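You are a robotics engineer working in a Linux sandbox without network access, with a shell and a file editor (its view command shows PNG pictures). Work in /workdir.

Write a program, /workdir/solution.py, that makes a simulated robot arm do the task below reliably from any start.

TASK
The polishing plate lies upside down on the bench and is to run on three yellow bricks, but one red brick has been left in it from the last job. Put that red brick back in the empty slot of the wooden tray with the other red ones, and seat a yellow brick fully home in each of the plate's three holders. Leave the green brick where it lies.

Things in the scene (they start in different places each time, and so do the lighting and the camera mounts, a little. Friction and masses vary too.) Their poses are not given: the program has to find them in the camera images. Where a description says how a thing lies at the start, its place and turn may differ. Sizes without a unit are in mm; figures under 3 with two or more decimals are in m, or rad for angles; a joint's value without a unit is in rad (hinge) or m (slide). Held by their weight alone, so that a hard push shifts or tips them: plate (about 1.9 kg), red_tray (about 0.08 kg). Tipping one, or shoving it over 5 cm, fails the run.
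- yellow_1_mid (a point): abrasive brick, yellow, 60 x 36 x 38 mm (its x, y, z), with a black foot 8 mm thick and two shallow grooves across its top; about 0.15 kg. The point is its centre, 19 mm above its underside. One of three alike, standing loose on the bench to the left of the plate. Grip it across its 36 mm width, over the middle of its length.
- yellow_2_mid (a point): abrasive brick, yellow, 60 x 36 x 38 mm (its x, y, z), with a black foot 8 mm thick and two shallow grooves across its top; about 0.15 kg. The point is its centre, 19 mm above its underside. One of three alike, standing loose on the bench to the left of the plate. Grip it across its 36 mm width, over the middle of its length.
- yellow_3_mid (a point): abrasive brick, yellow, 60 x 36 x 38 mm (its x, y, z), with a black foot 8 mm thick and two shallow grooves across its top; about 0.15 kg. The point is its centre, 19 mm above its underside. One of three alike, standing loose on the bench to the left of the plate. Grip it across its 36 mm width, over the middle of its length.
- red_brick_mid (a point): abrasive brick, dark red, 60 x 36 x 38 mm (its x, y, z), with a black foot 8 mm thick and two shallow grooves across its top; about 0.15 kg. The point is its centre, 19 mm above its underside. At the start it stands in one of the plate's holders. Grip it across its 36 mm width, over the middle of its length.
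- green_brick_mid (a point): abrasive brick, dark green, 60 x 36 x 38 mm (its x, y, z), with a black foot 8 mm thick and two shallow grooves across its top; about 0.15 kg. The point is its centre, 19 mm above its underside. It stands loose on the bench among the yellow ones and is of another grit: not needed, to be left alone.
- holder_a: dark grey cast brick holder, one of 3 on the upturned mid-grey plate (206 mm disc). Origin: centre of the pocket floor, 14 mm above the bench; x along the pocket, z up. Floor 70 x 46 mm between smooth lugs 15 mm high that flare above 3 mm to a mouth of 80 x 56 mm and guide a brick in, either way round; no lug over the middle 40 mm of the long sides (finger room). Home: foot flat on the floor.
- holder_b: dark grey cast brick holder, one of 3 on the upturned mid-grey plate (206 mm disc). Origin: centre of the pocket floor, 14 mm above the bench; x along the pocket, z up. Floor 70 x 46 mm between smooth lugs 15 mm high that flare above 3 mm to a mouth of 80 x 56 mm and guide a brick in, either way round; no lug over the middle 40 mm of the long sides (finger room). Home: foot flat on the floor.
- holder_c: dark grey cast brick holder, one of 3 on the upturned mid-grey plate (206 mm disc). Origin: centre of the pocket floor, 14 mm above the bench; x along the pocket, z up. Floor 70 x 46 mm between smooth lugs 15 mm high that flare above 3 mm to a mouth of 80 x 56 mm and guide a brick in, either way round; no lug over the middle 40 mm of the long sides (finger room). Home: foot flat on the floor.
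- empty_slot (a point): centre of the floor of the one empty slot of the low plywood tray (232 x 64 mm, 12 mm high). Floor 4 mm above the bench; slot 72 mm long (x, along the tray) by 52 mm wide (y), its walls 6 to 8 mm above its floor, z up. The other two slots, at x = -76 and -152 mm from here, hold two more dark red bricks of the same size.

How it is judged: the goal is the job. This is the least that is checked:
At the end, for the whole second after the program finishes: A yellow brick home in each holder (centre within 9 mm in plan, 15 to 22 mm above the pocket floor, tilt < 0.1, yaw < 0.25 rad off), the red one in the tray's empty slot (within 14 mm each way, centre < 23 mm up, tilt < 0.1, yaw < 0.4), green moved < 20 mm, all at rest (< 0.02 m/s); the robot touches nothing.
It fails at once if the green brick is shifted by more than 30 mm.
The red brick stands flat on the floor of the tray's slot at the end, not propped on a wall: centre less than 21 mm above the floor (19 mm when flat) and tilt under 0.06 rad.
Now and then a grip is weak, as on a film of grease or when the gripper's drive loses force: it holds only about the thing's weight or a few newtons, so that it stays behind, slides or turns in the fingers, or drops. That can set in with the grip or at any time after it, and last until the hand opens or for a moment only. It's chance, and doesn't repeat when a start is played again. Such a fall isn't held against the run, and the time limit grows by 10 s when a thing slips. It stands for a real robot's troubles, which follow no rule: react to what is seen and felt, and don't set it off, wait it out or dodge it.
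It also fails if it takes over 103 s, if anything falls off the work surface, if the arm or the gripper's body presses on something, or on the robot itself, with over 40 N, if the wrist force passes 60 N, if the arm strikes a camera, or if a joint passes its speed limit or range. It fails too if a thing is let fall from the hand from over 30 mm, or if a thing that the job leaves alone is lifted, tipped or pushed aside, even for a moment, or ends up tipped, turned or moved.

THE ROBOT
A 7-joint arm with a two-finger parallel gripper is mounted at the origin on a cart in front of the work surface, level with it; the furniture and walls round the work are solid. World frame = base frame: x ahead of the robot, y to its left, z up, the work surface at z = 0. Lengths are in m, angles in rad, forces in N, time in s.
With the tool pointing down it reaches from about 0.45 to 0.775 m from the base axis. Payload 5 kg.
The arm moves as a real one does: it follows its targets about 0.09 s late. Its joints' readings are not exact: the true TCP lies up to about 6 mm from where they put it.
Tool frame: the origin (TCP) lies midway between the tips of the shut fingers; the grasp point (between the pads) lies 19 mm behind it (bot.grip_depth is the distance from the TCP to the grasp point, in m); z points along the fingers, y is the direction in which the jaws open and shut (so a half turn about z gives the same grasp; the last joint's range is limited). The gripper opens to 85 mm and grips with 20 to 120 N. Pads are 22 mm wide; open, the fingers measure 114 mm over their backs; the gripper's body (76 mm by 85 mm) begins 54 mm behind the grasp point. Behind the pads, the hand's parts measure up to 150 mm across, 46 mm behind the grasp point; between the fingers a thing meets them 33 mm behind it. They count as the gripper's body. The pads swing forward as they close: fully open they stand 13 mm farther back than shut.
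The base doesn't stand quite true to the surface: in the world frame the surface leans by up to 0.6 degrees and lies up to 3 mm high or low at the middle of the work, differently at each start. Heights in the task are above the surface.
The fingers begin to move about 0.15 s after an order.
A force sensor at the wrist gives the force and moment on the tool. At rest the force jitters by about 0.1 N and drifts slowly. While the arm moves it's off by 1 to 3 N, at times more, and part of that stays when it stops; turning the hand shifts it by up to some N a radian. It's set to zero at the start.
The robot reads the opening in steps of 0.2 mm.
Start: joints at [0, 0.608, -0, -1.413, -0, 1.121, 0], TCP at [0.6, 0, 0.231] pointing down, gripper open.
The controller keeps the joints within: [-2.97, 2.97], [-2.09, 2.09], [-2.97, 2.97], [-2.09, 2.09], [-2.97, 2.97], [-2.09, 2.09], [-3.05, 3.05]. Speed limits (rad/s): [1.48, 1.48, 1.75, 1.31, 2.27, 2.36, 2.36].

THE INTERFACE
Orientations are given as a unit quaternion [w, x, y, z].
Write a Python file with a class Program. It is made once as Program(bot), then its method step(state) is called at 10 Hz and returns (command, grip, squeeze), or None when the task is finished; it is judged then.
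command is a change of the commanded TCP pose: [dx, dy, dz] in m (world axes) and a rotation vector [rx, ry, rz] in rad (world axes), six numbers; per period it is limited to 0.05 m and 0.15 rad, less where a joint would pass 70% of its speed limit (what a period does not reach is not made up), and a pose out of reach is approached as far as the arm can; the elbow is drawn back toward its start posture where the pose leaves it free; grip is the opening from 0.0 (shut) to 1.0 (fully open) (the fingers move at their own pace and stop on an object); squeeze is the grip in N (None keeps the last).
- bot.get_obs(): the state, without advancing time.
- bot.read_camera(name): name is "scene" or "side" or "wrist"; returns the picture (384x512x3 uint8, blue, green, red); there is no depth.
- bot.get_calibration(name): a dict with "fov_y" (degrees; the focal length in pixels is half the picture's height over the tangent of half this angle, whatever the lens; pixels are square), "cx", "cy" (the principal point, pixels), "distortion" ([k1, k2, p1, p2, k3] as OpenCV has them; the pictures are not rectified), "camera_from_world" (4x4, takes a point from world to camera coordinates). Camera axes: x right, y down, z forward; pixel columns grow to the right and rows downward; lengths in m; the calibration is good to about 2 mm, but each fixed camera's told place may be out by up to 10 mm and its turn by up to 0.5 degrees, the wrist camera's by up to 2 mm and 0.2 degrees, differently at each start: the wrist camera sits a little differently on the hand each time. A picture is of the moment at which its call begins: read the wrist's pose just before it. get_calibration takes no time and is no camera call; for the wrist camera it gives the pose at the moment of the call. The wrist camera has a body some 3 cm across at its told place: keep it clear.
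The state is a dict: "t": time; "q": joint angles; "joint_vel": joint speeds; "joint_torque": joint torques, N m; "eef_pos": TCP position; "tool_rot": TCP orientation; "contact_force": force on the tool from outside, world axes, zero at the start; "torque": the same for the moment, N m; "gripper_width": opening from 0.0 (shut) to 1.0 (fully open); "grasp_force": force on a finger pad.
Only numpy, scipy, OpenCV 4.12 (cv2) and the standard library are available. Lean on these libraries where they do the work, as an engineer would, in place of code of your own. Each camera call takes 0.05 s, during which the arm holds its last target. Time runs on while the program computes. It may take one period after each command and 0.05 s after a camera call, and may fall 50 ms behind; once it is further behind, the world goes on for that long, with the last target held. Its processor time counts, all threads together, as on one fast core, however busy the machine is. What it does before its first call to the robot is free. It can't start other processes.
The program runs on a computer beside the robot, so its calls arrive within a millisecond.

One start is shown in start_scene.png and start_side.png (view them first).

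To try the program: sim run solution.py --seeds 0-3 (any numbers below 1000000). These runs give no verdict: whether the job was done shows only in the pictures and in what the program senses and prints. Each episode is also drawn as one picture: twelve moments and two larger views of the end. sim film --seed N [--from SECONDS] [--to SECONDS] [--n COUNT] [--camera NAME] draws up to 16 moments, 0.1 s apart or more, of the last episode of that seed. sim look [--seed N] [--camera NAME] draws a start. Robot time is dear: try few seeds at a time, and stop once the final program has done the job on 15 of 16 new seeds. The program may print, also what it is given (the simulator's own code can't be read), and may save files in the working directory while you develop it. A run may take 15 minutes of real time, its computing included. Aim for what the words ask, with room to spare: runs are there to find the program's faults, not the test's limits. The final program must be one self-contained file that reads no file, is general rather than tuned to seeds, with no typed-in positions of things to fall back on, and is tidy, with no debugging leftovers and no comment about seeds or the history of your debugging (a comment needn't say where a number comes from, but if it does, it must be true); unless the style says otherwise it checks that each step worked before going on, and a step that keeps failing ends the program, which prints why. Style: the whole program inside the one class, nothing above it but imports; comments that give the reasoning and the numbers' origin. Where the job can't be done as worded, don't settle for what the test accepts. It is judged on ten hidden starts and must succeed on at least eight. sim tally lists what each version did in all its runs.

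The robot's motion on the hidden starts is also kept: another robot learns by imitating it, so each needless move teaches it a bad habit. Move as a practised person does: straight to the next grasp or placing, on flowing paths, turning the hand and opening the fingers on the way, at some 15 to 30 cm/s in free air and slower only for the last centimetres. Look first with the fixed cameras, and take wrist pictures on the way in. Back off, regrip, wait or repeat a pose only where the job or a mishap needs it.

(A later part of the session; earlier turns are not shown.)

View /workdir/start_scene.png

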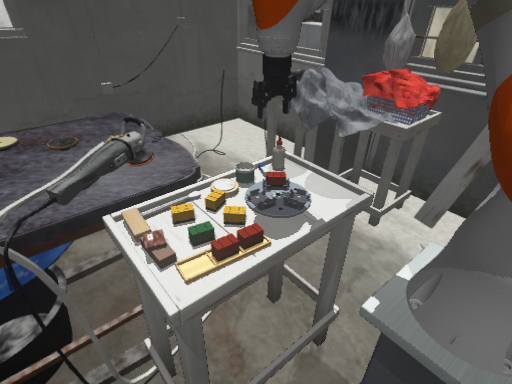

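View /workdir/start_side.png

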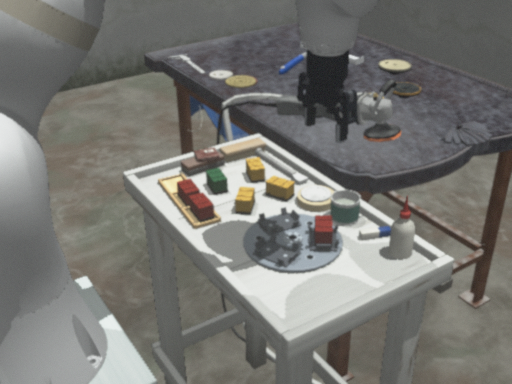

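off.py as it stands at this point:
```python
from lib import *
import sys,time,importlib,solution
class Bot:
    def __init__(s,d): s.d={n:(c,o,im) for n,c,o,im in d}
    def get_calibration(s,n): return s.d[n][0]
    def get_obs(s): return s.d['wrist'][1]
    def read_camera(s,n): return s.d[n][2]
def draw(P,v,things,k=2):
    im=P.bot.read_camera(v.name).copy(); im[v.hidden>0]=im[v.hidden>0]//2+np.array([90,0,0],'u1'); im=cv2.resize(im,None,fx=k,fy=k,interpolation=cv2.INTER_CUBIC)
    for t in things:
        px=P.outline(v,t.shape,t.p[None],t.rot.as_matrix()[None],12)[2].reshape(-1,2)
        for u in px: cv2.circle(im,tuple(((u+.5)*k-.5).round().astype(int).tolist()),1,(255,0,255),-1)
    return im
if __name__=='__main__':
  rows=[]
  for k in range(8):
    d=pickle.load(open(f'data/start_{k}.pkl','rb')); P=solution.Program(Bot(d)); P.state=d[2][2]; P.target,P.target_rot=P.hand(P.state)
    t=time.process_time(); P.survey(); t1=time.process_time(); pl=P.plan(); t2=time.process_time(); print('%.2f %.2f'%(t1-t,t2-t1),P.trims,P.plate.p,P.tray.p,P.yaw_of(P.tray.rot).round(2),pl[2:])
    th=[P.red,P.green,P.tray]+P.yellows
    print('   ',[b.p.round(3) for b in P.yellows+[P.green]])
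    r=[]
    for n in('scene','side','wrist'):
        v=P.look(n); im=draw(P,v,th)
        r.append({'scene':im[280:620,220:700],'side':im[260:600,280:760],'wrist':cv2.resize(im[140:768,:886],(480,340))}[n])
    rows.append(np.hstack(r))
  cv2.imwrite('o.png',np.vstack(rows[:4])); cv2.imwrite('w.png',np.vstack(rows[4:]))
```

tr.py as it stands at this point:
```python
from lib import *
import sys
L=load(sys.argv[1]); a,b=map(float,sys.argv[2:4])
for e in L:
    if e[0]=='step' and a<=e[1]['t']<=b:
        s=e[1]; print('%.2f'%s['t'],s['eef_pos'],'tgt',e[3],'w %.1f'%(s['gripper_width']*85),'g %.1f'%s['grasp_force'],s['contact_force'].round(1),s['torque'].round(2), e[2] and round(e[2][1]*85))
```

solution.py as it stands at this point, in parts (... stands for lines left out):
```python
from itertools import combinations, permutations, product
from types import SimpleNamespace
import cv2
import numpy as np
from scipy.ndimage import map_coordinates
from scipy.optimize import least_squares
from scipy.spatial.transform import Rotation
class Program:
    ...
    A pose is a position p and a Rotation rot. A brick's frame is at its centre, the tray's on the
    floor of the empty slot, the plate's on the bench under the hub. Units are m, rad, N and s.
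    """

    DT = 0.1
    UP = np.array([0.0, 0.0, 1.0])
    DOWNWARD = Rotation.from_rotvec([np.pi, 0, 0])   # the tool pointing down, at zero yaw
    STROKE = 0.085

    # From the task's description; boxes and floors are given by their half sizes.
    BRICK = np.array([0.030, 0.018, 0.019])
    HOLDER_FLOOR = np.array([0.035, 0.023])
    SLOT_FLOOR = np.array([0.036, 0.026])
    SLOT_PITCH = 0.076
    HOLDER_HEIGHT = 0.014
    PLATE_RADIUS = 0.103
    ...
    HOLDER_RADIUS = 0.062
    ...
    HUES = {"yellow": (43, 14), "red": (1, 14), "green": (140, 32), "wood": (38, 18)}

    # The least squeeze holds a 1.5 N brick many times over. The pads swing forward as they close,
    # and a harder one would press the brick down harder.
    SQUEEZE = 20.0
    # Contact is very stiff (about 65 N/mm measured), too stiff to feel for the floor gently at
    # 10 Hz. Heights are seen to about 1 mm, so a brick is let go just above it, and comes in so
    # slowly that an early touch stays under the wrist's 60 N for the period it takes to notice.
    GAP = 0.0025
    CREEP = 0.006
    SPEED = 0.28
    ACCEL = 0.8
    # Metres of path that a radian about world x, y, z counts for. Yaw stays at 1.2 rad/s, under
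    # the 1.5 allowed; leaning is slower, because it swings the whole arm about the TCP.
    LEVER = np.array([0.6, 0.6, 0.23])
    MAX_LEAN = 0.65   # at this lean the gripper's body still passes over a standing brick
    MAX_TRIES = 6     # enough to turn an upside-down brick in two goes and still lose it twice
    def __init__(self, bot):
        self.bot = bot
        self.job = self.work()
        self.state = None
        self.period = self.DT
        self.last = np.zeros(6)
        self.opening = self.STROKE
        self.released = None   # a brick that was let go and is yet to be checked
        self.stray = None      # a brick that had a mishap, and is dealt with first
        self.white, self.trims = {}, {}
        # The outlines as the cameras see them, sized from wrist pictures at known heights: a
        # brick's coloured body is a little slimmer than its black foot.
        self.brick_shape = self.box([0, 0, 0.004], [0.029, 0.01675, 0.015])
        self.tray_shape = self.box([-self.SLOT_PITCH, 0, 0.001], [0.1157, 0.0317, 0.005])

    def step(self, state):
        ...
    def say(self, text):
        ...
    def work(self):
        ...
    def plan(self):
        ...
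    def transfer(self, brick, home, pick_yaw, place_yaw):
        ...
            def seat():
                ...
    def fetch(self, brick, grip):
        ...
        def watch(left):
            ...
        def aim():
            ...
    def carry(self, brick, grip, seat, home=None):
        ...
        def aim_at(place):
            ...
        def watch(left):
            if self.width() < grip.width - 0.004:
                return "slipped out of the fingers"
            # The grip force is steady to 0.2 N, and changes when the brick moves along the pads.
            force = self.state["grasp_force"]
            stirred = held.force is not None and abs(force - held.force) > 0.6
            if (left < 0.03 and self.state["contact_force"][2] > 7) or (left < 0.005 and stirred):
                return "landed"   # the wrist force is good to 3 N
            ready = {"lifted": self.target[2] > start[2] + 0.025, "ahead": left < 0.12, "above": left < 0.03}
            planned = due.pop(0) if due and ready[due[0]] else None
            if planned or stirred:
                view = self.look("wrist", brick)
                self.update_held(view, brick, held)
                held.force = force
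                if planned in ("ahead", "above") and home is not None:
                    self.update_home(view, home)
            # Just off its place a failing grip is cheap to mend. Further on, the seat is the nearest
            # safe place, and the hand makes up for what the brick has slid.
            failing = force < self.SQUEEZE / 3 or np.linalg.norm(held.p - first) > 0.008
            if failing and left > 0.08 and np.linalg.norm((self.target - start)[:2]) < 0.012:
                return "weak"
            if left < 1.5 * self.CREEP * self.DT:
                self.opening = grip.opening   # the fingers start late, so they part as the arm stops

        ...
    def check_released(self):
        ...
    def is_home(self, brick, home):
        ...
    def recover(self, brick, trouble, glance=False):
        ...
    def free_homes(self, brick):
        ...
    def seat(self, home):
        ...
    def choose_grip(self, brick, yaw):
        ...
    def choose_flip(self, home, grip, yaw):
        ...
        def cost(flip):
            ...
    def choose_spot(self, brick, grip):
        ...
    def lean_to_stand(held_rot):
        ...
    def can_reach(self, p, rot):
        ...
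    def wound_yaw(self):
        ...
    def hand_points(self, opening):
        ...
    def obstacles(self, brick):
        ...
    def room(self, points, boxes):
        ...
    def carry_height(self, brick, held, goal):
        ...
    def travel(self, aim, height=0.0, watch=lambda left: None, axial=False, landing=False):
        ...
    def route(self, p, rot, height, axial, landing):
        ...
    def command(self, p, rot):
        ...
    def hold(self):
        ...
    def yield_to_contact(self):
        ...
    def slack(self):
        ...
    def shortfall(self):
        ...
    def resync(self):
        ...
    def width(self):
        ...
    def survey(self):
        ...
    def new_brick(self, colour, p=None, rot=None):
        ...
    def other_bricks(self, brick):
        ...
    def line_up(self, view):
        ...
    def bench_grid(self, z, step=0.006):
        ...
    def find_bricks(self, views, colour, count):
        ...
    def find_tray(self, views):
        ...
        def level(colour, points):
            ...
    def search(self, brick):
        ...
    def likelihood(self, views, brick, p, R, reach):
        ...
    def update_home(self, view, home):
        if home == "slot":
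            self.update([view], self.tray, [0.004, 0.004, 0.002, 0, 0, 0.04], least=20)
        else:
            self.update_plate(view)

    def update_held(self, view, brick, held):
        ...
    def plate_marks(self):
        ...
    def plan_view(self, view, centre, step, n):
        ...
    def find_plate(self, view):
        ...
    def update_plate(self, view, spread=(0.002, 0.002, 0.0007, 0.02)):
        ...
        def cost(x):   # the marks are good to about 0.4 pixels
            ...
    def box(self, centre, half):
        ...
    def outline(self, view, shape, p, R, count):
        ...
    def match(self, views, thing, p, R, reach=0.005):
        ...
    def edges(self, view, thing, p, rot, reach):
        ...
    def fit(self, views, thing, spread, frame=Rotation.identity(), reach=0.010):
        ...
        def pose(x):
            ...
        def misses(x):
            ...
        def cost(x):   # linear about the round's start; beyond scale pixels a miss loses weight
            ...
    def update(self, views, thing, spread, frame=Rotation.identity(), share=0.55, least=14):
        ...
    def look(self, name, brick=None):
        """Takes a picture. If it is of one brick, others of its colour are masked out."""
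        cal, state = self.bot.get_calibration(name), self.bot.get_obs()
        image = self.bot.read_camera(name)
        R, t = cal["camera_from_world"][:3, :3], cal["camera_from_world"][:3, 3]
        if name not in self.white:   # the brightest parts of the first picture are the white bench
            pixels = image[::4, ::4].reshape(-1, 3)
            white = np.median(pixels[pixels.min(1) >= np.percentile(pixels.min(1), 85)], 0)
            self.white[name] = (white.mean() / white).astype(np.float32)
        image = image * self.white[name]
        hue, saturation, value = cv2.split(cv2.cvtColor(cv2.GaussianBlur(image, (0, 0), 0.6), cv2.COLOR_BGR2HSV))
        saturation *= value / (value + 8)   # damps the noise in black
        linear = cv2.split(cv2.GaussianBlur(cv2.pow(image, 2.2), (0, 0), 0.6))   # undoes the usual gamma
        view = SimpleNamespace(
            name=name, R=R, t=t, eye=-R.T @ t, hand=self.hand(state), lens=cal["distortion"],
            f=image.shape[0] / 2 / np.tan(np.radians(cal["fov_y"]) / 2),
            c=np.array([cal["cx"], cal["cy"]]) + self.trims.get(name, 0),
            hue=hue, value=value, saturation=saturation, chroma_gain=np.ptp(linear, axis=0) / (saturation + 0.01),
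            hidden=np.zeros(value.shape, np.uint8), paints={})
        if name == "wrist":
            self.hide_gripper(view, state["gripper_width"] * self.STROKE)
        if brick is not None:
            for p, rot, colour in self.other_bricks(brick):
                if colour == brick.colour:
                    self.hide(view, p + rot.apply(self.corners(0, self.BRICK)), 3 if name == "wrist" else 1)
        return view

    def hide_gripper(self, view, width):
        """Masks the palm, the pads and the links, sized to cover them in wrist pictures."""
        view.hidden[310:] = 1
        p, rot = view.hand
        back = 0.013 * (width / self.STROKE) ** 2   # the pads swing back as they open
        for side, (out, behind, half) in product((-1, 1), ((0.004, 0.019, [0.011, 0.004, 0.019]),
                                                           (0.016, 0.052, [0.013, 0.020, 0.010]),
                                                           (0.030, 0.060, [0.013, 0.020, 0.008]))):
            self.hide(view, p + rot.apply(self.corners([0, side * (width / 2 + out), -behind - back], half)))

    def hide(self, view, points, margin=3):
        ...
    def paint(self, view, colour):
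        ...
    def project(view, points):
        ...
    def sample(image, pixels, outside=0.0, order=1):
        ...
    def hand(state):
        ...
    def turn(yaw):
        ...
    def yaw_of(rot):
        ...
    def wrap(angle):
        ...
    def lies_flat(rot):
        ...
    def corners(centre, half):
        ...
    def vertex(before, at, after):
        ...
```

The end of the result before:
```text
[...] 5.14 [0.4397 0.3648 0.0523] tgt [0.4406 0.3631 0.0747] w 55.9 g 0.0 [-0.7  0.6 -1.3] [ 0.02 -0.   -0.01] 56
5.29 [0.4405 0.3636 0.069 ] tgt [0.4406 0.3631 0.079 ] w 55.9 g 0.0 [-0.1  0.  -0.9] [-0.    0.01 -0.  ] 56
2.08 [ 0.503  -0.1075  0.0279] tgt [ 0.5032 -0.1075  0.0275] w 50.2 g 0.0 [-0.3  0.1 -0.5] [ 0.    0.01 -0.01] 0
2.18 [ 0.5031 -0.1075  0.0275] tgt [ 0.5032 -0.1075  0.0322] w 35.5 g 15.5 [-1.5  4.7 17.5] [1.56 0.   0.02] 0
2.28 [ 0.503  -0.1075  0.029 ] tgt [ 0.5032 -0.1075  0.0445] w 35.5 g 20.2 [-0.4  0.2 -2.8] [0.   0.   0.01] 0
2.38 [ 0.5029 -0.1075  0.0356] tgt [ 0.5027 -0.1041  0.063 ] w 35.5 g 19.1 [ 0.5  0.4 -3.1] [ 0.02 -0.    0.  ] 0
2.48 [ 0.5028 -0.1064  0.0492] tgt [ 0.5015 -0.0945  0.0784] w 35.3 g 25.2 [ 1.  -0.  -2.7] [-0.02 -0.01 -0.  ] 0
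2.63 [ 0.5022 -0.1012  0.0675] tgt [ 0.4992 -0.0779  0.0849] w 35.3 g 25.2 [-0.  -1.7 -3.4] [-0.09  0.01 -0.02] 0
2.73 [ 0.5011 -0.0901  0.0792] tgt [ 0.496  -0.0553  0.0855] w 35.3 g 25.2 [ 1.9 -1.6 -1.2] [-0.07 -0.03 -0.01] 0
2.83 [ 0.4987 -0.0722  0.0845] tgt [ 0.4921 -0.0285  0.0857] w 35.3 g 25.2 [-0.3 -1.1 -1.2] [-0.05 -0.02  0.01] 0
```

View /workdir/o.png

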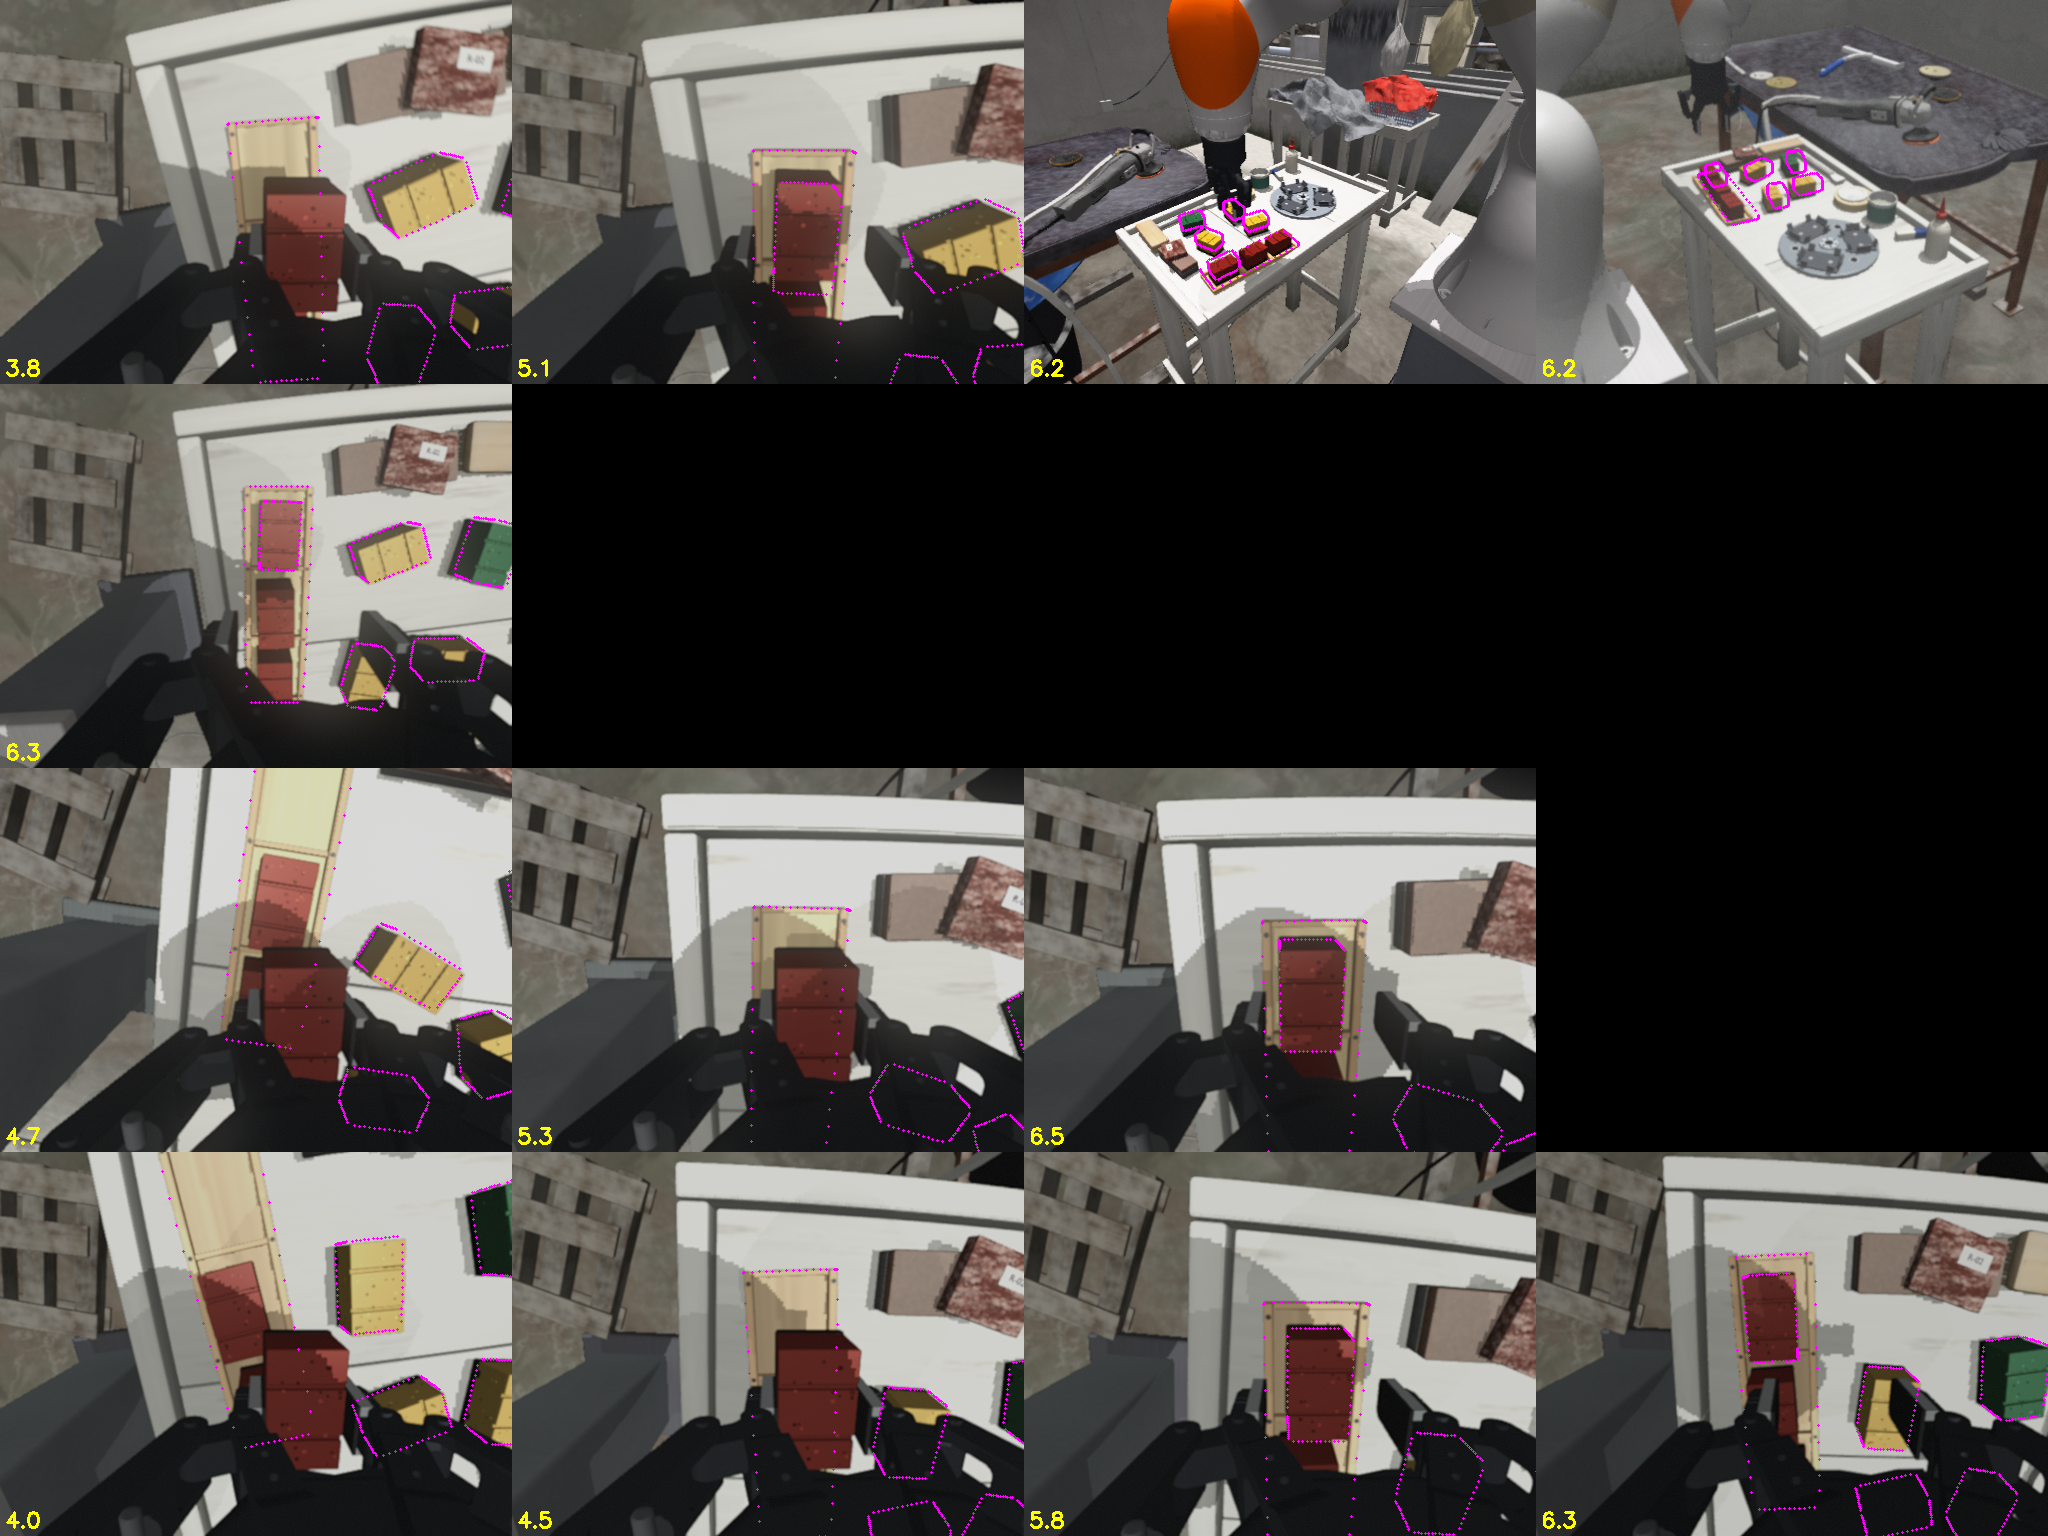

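```bash
cd /workdir; cat > v.py <<'E'
from off import *
r=[]
for name,t in (('509f',3.8),('509f',5.1),('6fe2',5.3),('6fe2',6.5),('7048',5.8),('2090',5.5)):
    I=[e for e in load(name) if e[0]=='img']
    P=solution.Program(Bot([(e[1],e[2],e[3],e[4]) for e in I[:3]])); P.look('wrist')
    e=min(I,key=lambda e:abs(e[3]['t']-t)); P.bot=Bot([(e[1],e[2],e[3],e[4])]); v=P.look('wrist')
    im=e[4]; print(name,P.white,np.percentile(im.reshape(-1,3),1,axis=0),im[350:,230:330].mean((0,1)),im[188,290:310].mean(0),im[215,290:310].mean(0),v.hue[188,300],v.saturation[188,300])
    f=lambda x:cv2.applyColorMap((x*400).clip(0,255).astype('u1'),cv2.COLORMAP_TURBO)
    r.append(np.vstack([cv2.resize(x[100:330,210:380],None,fx=2,fy=2) for x in(im,f(P.paint(v,'red')),f(P.paint(v,'wood')))]))
cv2.imwrite('o.png',np.hstack(r))
E
python3 v.py
```

View /workdir/o.png

```text
509f {'wrist': array([1.0331, 0.9857, 0.9827], dtype=float32)} [19. 18. 17.] [25.7244 25.4565 25.0185] [49.5  59.85 79.  ] [ 67.65  77.1  148.75] 18.53168 0.3137838
509f {'wrist': array([1.0331, 0.9857, 0.9827], dtype=float32)} [18. 17. 16.] [22.2174 21.8521 21.5438] [ 76.8   87.65 150.05] [38.5  45.75 76.8 ] 6.130083 0.43733984
6fe2 {'wrist': array([1.0019, 0.9962, 1.0019], dtype=float32)} [20. 19. 18.] [22.6182 21.3582 20.5271] [36.1  43.   61.55] [39.5  45.9  93.35] 16.026203 0.36372963
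6fe2 {'wrist': array([1.0019, 0.9962, 1.0019], dtype=float32)} [19. 18. 17.] [22.3856 21.1103 20.1779] [ 52.1  59.  110.5] [29.15 34.05 68.05] 6.930417 0.4956152
7048 {'wrist': array([1.0178, 0.9913, 0.9913], dtype=float32)} [13. 13. 13.] [21.2344 20.0697 19.065 ] [26.4  31.1  78.15] [27.7  32.7  81.35] 4.907015 0.5989623
2090 {'wrist': array([1.0124, 0.9862, 1.0018], dtype=float32)} [13. 13. 13.] [18.2474 17.4885 16.8579] [ 42.05  48.05 103.25] [29.4 34.2 78.1] 5.092444 0.55256206
```

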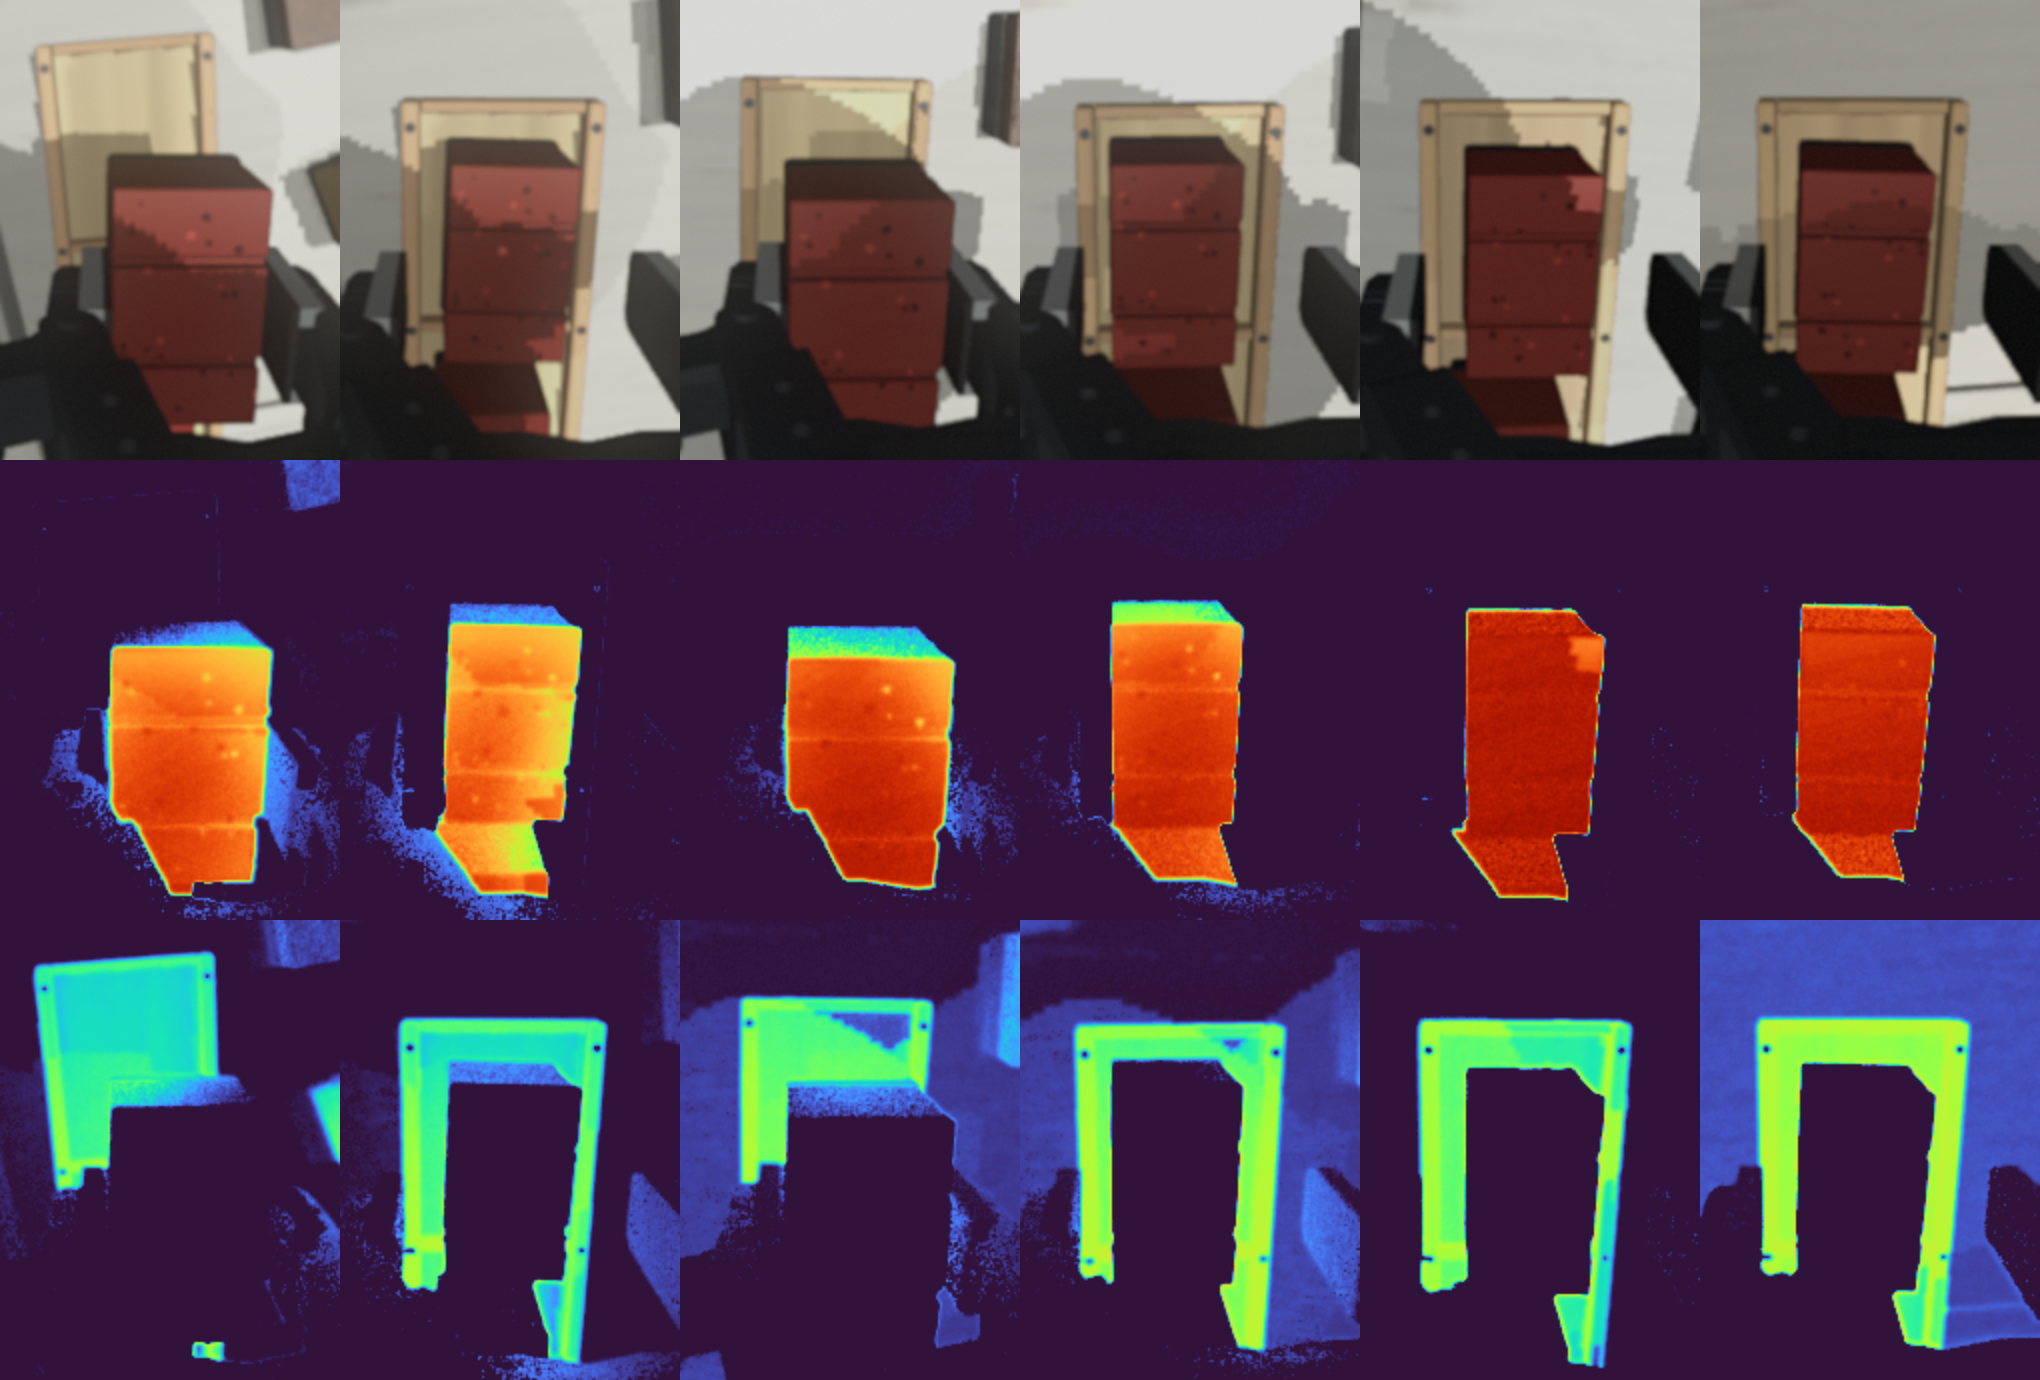

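```bash
cd /workdir; cat > v.py <<'E'
from off import *
for name in ('509f','6fe2','7048','2090','0eed','ea38','a430'):
    L=load(name); I=[e for e in L if e[0]=='img']
    out=name
    for e in (I[2],I[5]):
        lin=(e[4]/255.).astype('f4')**2.2; g=lin.mean(2); m=np.zeros((384,512),bool); m[325:380,170:440]=1;m[295:330,130:200]=1; m&=g<np.percentile(g[m],90)
        best=[]
        for sg in (6,10,14,18,24,32,45):
            b=cv2.GaussianBlur(g,(0,0),sg); A=np.c_[b[m],np.ones(m.sum())]; x=np.linalg.lstsq(A,g[m],rcond=None)[0]; best.append((round(float((A@x-g[m]).std()*1e4),1),sg,x.round(3)))
        out+=' '+str(min(best,key=lambda b:b[0]))
    for e in I[:3]+[I[5]]:
        lin=(e[4]/255.).astype('f4')**2.2; b=cv2.GaussianBlur(lin,(0,0),20); r=cv2.blur(lin,(3,3)).mean(2)/b.mean(2); out+=' %s'%np.percentile(r,[.1,1]).round(3)
    print(out)
    last=None
    for e in L:
        if e[0]=='step' and e[1]['t']<7:
            t=[x for x in e[4] if x[0]=='wood'][0]
            if last is None or np.any(last!=t[1]): print('     %.1f'%e[1]['t'],(t[1]*1000).round(1),round(solution.Program.yaw_of(t[2]),3)); last=t[1]
E
python3 v.py; python3 tr.py 6fe2 5.2 6.3 | cut -c1-70
```

```text
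509f (13.5, 32, array([0.064, 0.001])) (37.8, 45, array([0.095, 0.001])) [0.011 0.026] [0.133 0.187] [0.02 0.05] [0.033 0.06 ]
     0.0 [440.6 367.8  13.8] 1.452
     3.3 [439.5 364.   12.1] 1.452
     3.8 [440.5 365.4  11.2] 1.453
     5.1 [440.5 364.8   9.6] 1.442
     6.2 [440.1 365.3   9. ] 1.449
6fe2 (8.4, 32, array([0.046, 0.001])) (49.2, 24, array([0.089, 0.003])) [0.008 0.034] [0.124 0.187] [0.003 0.011] [0.038 0.069]
     0.0 [441.9 373.1  13.9] 1.558
     4.7 [443.9 373.2  11.9] 1.563
     5.3 [444.4 370.3  11.1] 1.546
     6.5 [444.4 369.9   9.9] 1.554
7048 (6.6, 32, array([-0.009,  0.001])) (72.5, 6, array([0.199, 0.002])) [0.01  0.042] [0.062 0.126] [0.002 0.003] [0.013 0.026]
     0.0 [435.4 376.1  15.1] 1.669
     4.0 [438.3 376.4  14.1] 1.656
     4.5 [438.3 375.4  13.6] 1.657
     5.8 [438.4 375.2  13. ] 1.653
2090 (10.5, 45, array([-0.015,  0.002])) (25.9, 6, array([0.042, 0.003])) [0.008 0.019] [0.043 0.092] [0.002 0.005] [0.012 0.02 ]
     0.0 [451.1 305.9  10.4] 1.491
     3.7 [453.4 305.9  10.3] 1.494
     4.1 [452.2 307.3   9.5] 1.494
     5.5 [452.  307.1   8.4] 1.487
0eed (5.9, 14, array([-0.006,  0.002])) (54.2, 6, array([0.101, 0.003])) [0.017 0.045] [0.159 0.207] [0.003 0.005] [0.008 0.02 ]
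     0.0 [434.5 361.   12.8] 1.502
     3.4 [435.7 358.   11. ] 1.502
     3.9 [436.7 358.2  10. ] 1.485
     5.2 [436.6 357.9   9.2] 1.494
ea38 (3.2, 6, array([-0.003,  0.001])) (22.1, 6, array([0.09 , 0.003])) [0.026 0.053] [0.052 0.17 ] [0.003 0.005] [0.012 0.026]
     0.0 [446.8 275.4  11.3] 1.503
     3.7 [448.3 273.7  10.3] 1.511
     4.2 [448.7 273.5   9.9] 1.508
     5.5 [448.7 273.5  10.3] 1.505
a430 (8.2, 6, array([0.006, 0.003])) (59.6, 6, array([0.459, 0.003])) [0.046 0.07 ] [0.063 0.144] [0.014 0.025] [0.046 0.071]
     0.0 [447.5 386.1  14.9] 1.426
     4.2 [449.4 385.9  13.9] 1.435
     4.6 [448.7 384.   13.7] 1.437
     5.9 [448.9 383.9  13.2] 1.431
5.29 [0.4445 0.3646 0.0678] tgt [0.4441 0.3722 0.0449] w 35.5 g 20.2 [
5.44 [0.4439 0.3716 0.0532] tgt [0.4442 0.3718 0.0375] w 35.5 g 20.2 [
5.54 [0.444  0.372  0.0435] tgt [0.4443 0.3715 0.0331] w 35.5 g 20.2 [
5.64 [0.4441 0.3716 0.0367] tgt [0.4444 0.3713 0.0304] w 35.5 g 20.2 [
5.74 [0.4442 0.3714 0.0325] tgt [0.4444 0.3713 0.0287] w 35.5 g 20.2 [
5.84 [0.4443 0.3712 0.03  ] tgt [0.4444 0.3712 0.0277] w 35.5 g 20.2 [
5.94 [0.4443 0.3712 0.0284] tgt [0.4444 0.3712 0.027 ] w 35.5 g 20.2 [
6.04 [0.4443 0.3712 0.0275] tgt [0.4444 0.3712 0.0263] w 35.5 g 20.2 [
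6.14 [0.4443 0.3712 0.0268] tgt [0.4444 0.3712 0.0257] w 35.5 g 20.2 [
6.24 [0.4444 0.3712 0.0262] tgt [0.4444 0.3712 0.0307] w 41.4 g 0.0 [1
```

```bash
cd /workdir; python3 - <<'E'
s=open('solution.py').read()
def rep(a,b):
    global s
    assert s.count(a)==1,a
    s=s.replace(a,b)
a=s.index('        if name not in self.white:'); b=s.index("        view = SimpleNamespace(\n            name=name")
s=s[:a]+'''        light = cv2.GaussianBlur(self.develop(name, image), (0, 0), 0.6)
        hue, saturation, value = cv2.split(cv2.cvtColor(cv2.pow(light, 1 / self.GAMMA), cv2.COLOR_BGR2HSV))
        saturation *= value / (value + 8)   # damps the noise in black
'''+s[b:]
rep("hue=hue, value=value, saturation=saturation, chroma_gain=np.ptp(linear, axis=0) / (saturation + 0.01),","hue=hue, value=value, saturation=saturation,\n            chroma_gain=np.ptp(cv2.split(light), axis=0) / (saturation + 0.01),")
rep('''    def hide_gripper(''','''    def develop(self, name, image):
        """The picture in linear light, white-balanced and with the lens's glare taken off. Both
        are measured on the camera's first picture."""
        light = cv2.LUT(image, np.arange(256, dtype=np.float32) ** self.GAMMA)
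        # Glare is a wide blur (about 32 pixels, fitted) of the picture, and greys the dark faces.
        small = cv2.GaussianBlur(cv2.resize(light, None, fx=1 / 8, fy=1 / 8, interpolation=cv2.INTER_AREA), (0, 0), 4)
        veil = cv2.resize(small, light.shape[1::-1])
        if name not in self.optics:
            pixels = light[::4, ::4].reshape(-1, 3)
            white = np.median(pixels[pixels.min(1) >= np.percentile(pixels.min(1), 85)], 0)   # the bench
            glare = 0.0
            if name == "wrist":   # the palm is evenly black, so what it shows of the veil is glare
                palm = np.s_[325:380, 170:440, 1]
                glare = float(np.clip(np.polyfit(veil[palm].ravel(), light[palm].ravel(), 1)[0], 0, 0.12))
            self.optics[name] = white.mean() / white, glare
        balance, glare = self.optics[name]
        # The floor, grey level 10, keeps over-corrected black from taking on a colour.
        return np.maximum((light - glare * veil) * balance, 10 ** self.GAMMA)

    def hide_gripper(''')
rep("self.white, self.trims","self.optics, self.trims")
rep("    STROKE = 0.085\n","    STROKE = 0.085\n    GAMMA = 2.2\n")
rep("GAP = 0.0025","GAP = 0.0018")
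rep('"ahead": left < 0.12, "above": left < 0.03}','"ahead": left < 0.07, "above": left < 0.022}')
rep("[0.004, 0.004, 0.002, 0, 0, 0.04], least=20","[0.004, 0.004, 0.004, 0, 0, 0.04], least=20")
open('solution.py','w').write(s)
E
cat > v.py <<'E'
from off import *
r=[]
for name,t in (('509f',3.8),('509f',5.1),('6fe2',5.3),('6fe2',6.5),('a430',5.9),('509f',16.3)):
    I=[e for e in load(name) if e[0]=='img']
    P=solution.Program(Bot([(e[1],e[2],e[3],e[4]) for e in I[:3]])); P.look('wrist')
    e=min(I,key=lambda e:abs(e[3]['t']-t)); P.bot=Bot([(e[1],e[2],e[3],e[4])]); t=time.process_time(); v=P.look('wrist'); print(P.optics,time.process_time()-t,v.value.dtype)
    im=(P.develop('wrist',e[4])**(1/2.2)).clip(0,255).astype('u1')
    f=lambda x:cv2.applyColorMap((x*400).clip(0,255).astype('u1'),cv2.COLORMAP_TURBO)
    r.append(np.vstack([cv2.resize(x[100:330,210:380],None,fx=2,fy=2) for x in(im,f(P.paint(v,'red' if len(r)<5 else 'yellow')))]))
cv2.imwrite('a.png',np.hstack(r))
E
python3 v.py; python3 cal.py 509f 6fe2 7048 27b1| cut -c1-150;  OMP_NUM_THREADS=1 python3 off.py | grep scene | cut -c1-150
```

View /workdir/a.png

```text
{'wrist': (array([1.075 , 0.9695, 0.963 ], dtype=float32), 0.12)} 0.015946119999999953 float32
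{'wrist': (array([1.075 , 0.9695, 0.963 ], dtype=float32), 0.12)} 0.01791153599999995 float32
{'wrist': (array([1.0042, 0.9916, 1.0042], dtype=float32), 0.054507926622027955)} 0.011354333000000105 float32
{'wrist': (array([1.0042, 0.9916, 1.0042], dtype=float32), 0.054507926622027955)} 0.011442495999999913 float32
{'wrist': (array([1.047 , 0.9651, 0.9913], dtype=float32), 0.12)} 0.00973916500000005 float32
{'wrist': (array([1.075 , 0.9695, 0.963 ], dtype=float32), 0.12)} 0.009650852999999904 float32
509f
0.1 plate(8) [527.8  -0.    3.8]
1.1 plate(7) [527.1   0.2   2.6] | red [516.1  61.4] base 15.1 58/59
1.3 plate(6) [527.2  -0.2   2.1] | red [516.3  61.2] base 15.2 70/72
2.4 plate(5) [527.8  -0.3   4. ] | held -5.4
3.3 | held -5.3 | wood [439.1 366. ] base 6.5 73/74
3.8 | held -12.8 | wood [440.2 365.5] base 6.9 85/85
5.1 | red [439.  356.8] base 9.1 43/72 | wood [440.7 364.5] base 7.4 88/88
6.3 | red [439.5 362.5] base 1.6 72/72 | wood [440.1 365.3] base 7.4 69/72
7.3 | wood [441.  364.8] base 6.2 122/122
7.6 | yellow [516.9 202.6] base 0.1 65/72
8.7 | held -8.8
9.8 plate(5) [529.5  -0.8   3. ] | held -8.9
11.0 plate(5) [529.6  -0.1   4.4] | yellow [587.3 -22.5] base 17.3 71/72
12.4
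12.6 | yellow [538.4 334.3] base 2.0 59/65 | wood [440.5 366.5] base 9.3 45/45
13.8 | held -8.9 | wood [440.1 365.3] base 9.0 0/0
14.9 plate(3) [527.4  -1.    3. ] | held -8.9
16.3 plate(4) [527.7  -0.3   4.1] | yellow [516.6  62.8] base 17.3 71/72
16.9 plate(2) [526.6   0.1   1. ]
17.2 | yellow [600.4 213.5] base 0.7 56/66
18.3 | held -9.2
19.7 plate(4) [527.3  -0.1   2.1] | held -9.5
21.1 plate(3) [527.6   0.6   3. ] | yellow [479.5 -39.6] base 17.0 72/72
0.010128957999999688
6fe2
0.1 plate(8) [530.1 -11.4   4.6]
2.1 plate(7) [530.9 -13.2   4. ] | red [476.  -43.7] base 16.2 61/66
2.4 plate(7) [531.1 -13.3   3.7] | red [476.6 -42.6] base 18.6 72/72
3.5 plate(5) [531.7 -12.8   3.5] | held -7.5
4.7 | held -7.2
5.3 | held -6.7 | wood [444.4 370.1] base 7.8 78/78
6.5 | red [440.2 370.6] base 7.2 61/72 | wood [444.5 369.7] base 8.5 86/86
7.5 | yellow [540.8 260.8] base 3.2 59/72
7.7 | yellow [633.  197.1] base 2.7 70/72
8.9 | held -8.9
9.9 plate(5) [531.1 -11.9   5.3] | held -9.0
11.4 plate(5) [531.2 -11.9   4.8] | yellow [583.7 -44.5] base 18.2 71/72
12.2 plate(4) [529.9 -11.6   4.1]
12.5 plate(3) [529.6 -12.2   2.3] | yellow [551.5 146.5] base 3.5 58/65
13.6 plate(2) [530.5 -13.2   3.2] | held -8.4
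14.1 plate(2) [530.1 -12.1   2.5] | held -8.3
15.5 plate(4) [530.5 -11.6   4.4] | yellow [531.5  50.8] base 17.8 72/72
16.3 plate(2) [529.8 -11.3   4.7]
16.5 | yellow [539.9 262.3] base 3.6 61/65
17.7 | held -8.8
19.1 plate(4) [530.9 -11.1   4. ] | held -8.7
20.6 plate(3) [531.1 -11.4   3.9] | yellow [476.2 -40.8] base 18.0 72/72
0.011061903999999956
7048
0.1 plate(7) [521.5 -22.1   6.4]
1.3 plate(5) [522.6 -23.    6.7] | red [564.  -70.8] base 12.6 37/72
1.4 plate(6) [522.9 -23.    6.8] | red [563.9 -71.5] base 11.2 39/72
2.6 plate(5) [523.7 -23.    7.1] | held -7.3
4.0 | held -14.8
4.5 | held -14.5 | wood [438.3 375.4] base 12.2 84/85
5.8 | red [439.6 368.2] base 6.2 38/72 | wood [438.5 375.1] base 12.4 87/87
6.3 | red [438.  371.3] base 8.2 72/72 | wood [438.1 375.9] base 13.3 56/56
6.5 | yellow [536.  291.1] base -9.1 48/72 | wood [437.4 376.2] base 11.1 71/71
7.7 | held -9.1 | wood [436.3 377. ] base 10.2 48/65
9.1 plate(4) [524.1 -23.5   5.6] | held -8.4
10.6 plate(6) [524.3 -23.3   5.6] | yellow [465.9 -39. ] base 19.3 71/72
11.6
11.9 | yellow [638.4 195.3] base 0.4 60/72
13.0 | held -14.5
14.2 plate(5) [523.5 -22.7   6.9] | held -3.3
15.6 plate(5) [523.6 -22.7   7.1] | yellow [567.4 -67. ] base 17.8 62/72
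16.6 plate(2) [521.7 -24.5   3.8]
16.8 plate(2) [521.6 -24.4   4.7] | yellow [547.7 198. ] base -0.3 34/66
18.0 | held -15.0
18.6 plate(3) [521.5 -22.8   4.4] | held -14.1
20.1 plate(4) [522.1 -22.    6.4] | yellow [537.4  37.4] base 18.5 69/72
0.010140013000000003
27b1
0.1 plate(8) [507.9 -25.9   1. ]
1.5 plate(7) [508.5 -24.8   0.6] | red [449.7 -55.5] base 0.6 46/72
1.8 plate(6) [509.1 -24.3   0.2] | red [452.9 -54.6] base 4.1 47/72
2.9 plate(4) [509.5 -24.4   1.9] | held -10.4
4.9 | held -11.0 | wood [441.9 390.5] base 7.6 48/48
5.3 | held -10.0 | wood [443.3 389.5] base 6.0 79/79
7.0 | red [445.  389.5] base 6.2 61/72 | wood [446.1 389.3] base 8.5 88/88
7.8 | yellow [628.5 320.9] base 0.6 51/72
8.1 | yellow [627.3 321.9] base 1.7 71/72
9.1 | held -11.3
10.3 | held -12.8
10.7 plate(5) [507.6 -26.8  -0.5] | held -13.0
12.6 plate(6) [508.2 -26.3   1.1] | yellow [505.9  34.4] base 14.0 69/72
13.6 | yellow [638.8 217.8] base 2.8 72/72
14.0 | yellow [639.2 217. ] base 1.6 69/72
15.0 | held -10.6
16.0 | held -10.8
16.3 plate(3) [510.1 -28.4   0.3] | held -10.5
0.010150402999999919
0.47 0.01 {'scene': array([-2.5,  2. ]), 'side': array([5., 5.])} [0.5205 0.0313 0.0038] [0.4349 0.3489 0.0149] 1.59 (np.float64(1.235557240342725), n
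0.48 0.01 {'scene': array([-2.5,  4.5]), 'side': array([ 1.5, -4.5])} [ 0.5079 -0.0259  0.001 ] [0.4388 0.3938 0.0089] 1.48 (np.float64(-1.02993557218
0.50 0.01 {'scene': array([-2.5,  0.5]), 'side': array([3., 3.])} [ 0.5012 -0.0303  0.0003] [0.4476 0.3288 0.0086] 1.56 (np.float64(2.0689247268939845
0.47 0.01 {'scene': array([1.5, 1.5]), 'side': array([-0.5,  4. ])} [0.5208 0.0245 0.0052] [0.4456 0.3853 0.0174] 1.43 (np.float64(1.6968311785744403)
0.48 0.01 {'scene': array([-3.,  0.]), 'side': array([-2. , -1.5])} [ 0.5167 -0.0184 -0.0003] [0.451  0.3056 0.0108] 1.49 (np.float64(0.22530822391476
0.50 0.01 {'scene': array([-1.,  0.]), 'side': array([0. , 2.5])} [ 0.5301 -0.0114  0.0046] [0.4423 0.3732 0.0152] 1.56 (np.float64(2.0528317022638496
0.55 0.01 {'scene': array([-4.,  0.]), 'side': array([ 1.5, -4. ])} [ 0.5215 -0.0221  0.0063] [0.4356 0.3757 0.0151] 1.66 (np.float64(0.75672691840820
0.53 0.01 {'scene': array([0.5, 3. ]), 'side': array([-2.5, -1. ])} [ 0.5109 -0.0465  0.0023] [0.4463 0.2758 0.0118] 1.5 (np.float64(-0.16074507844806
```

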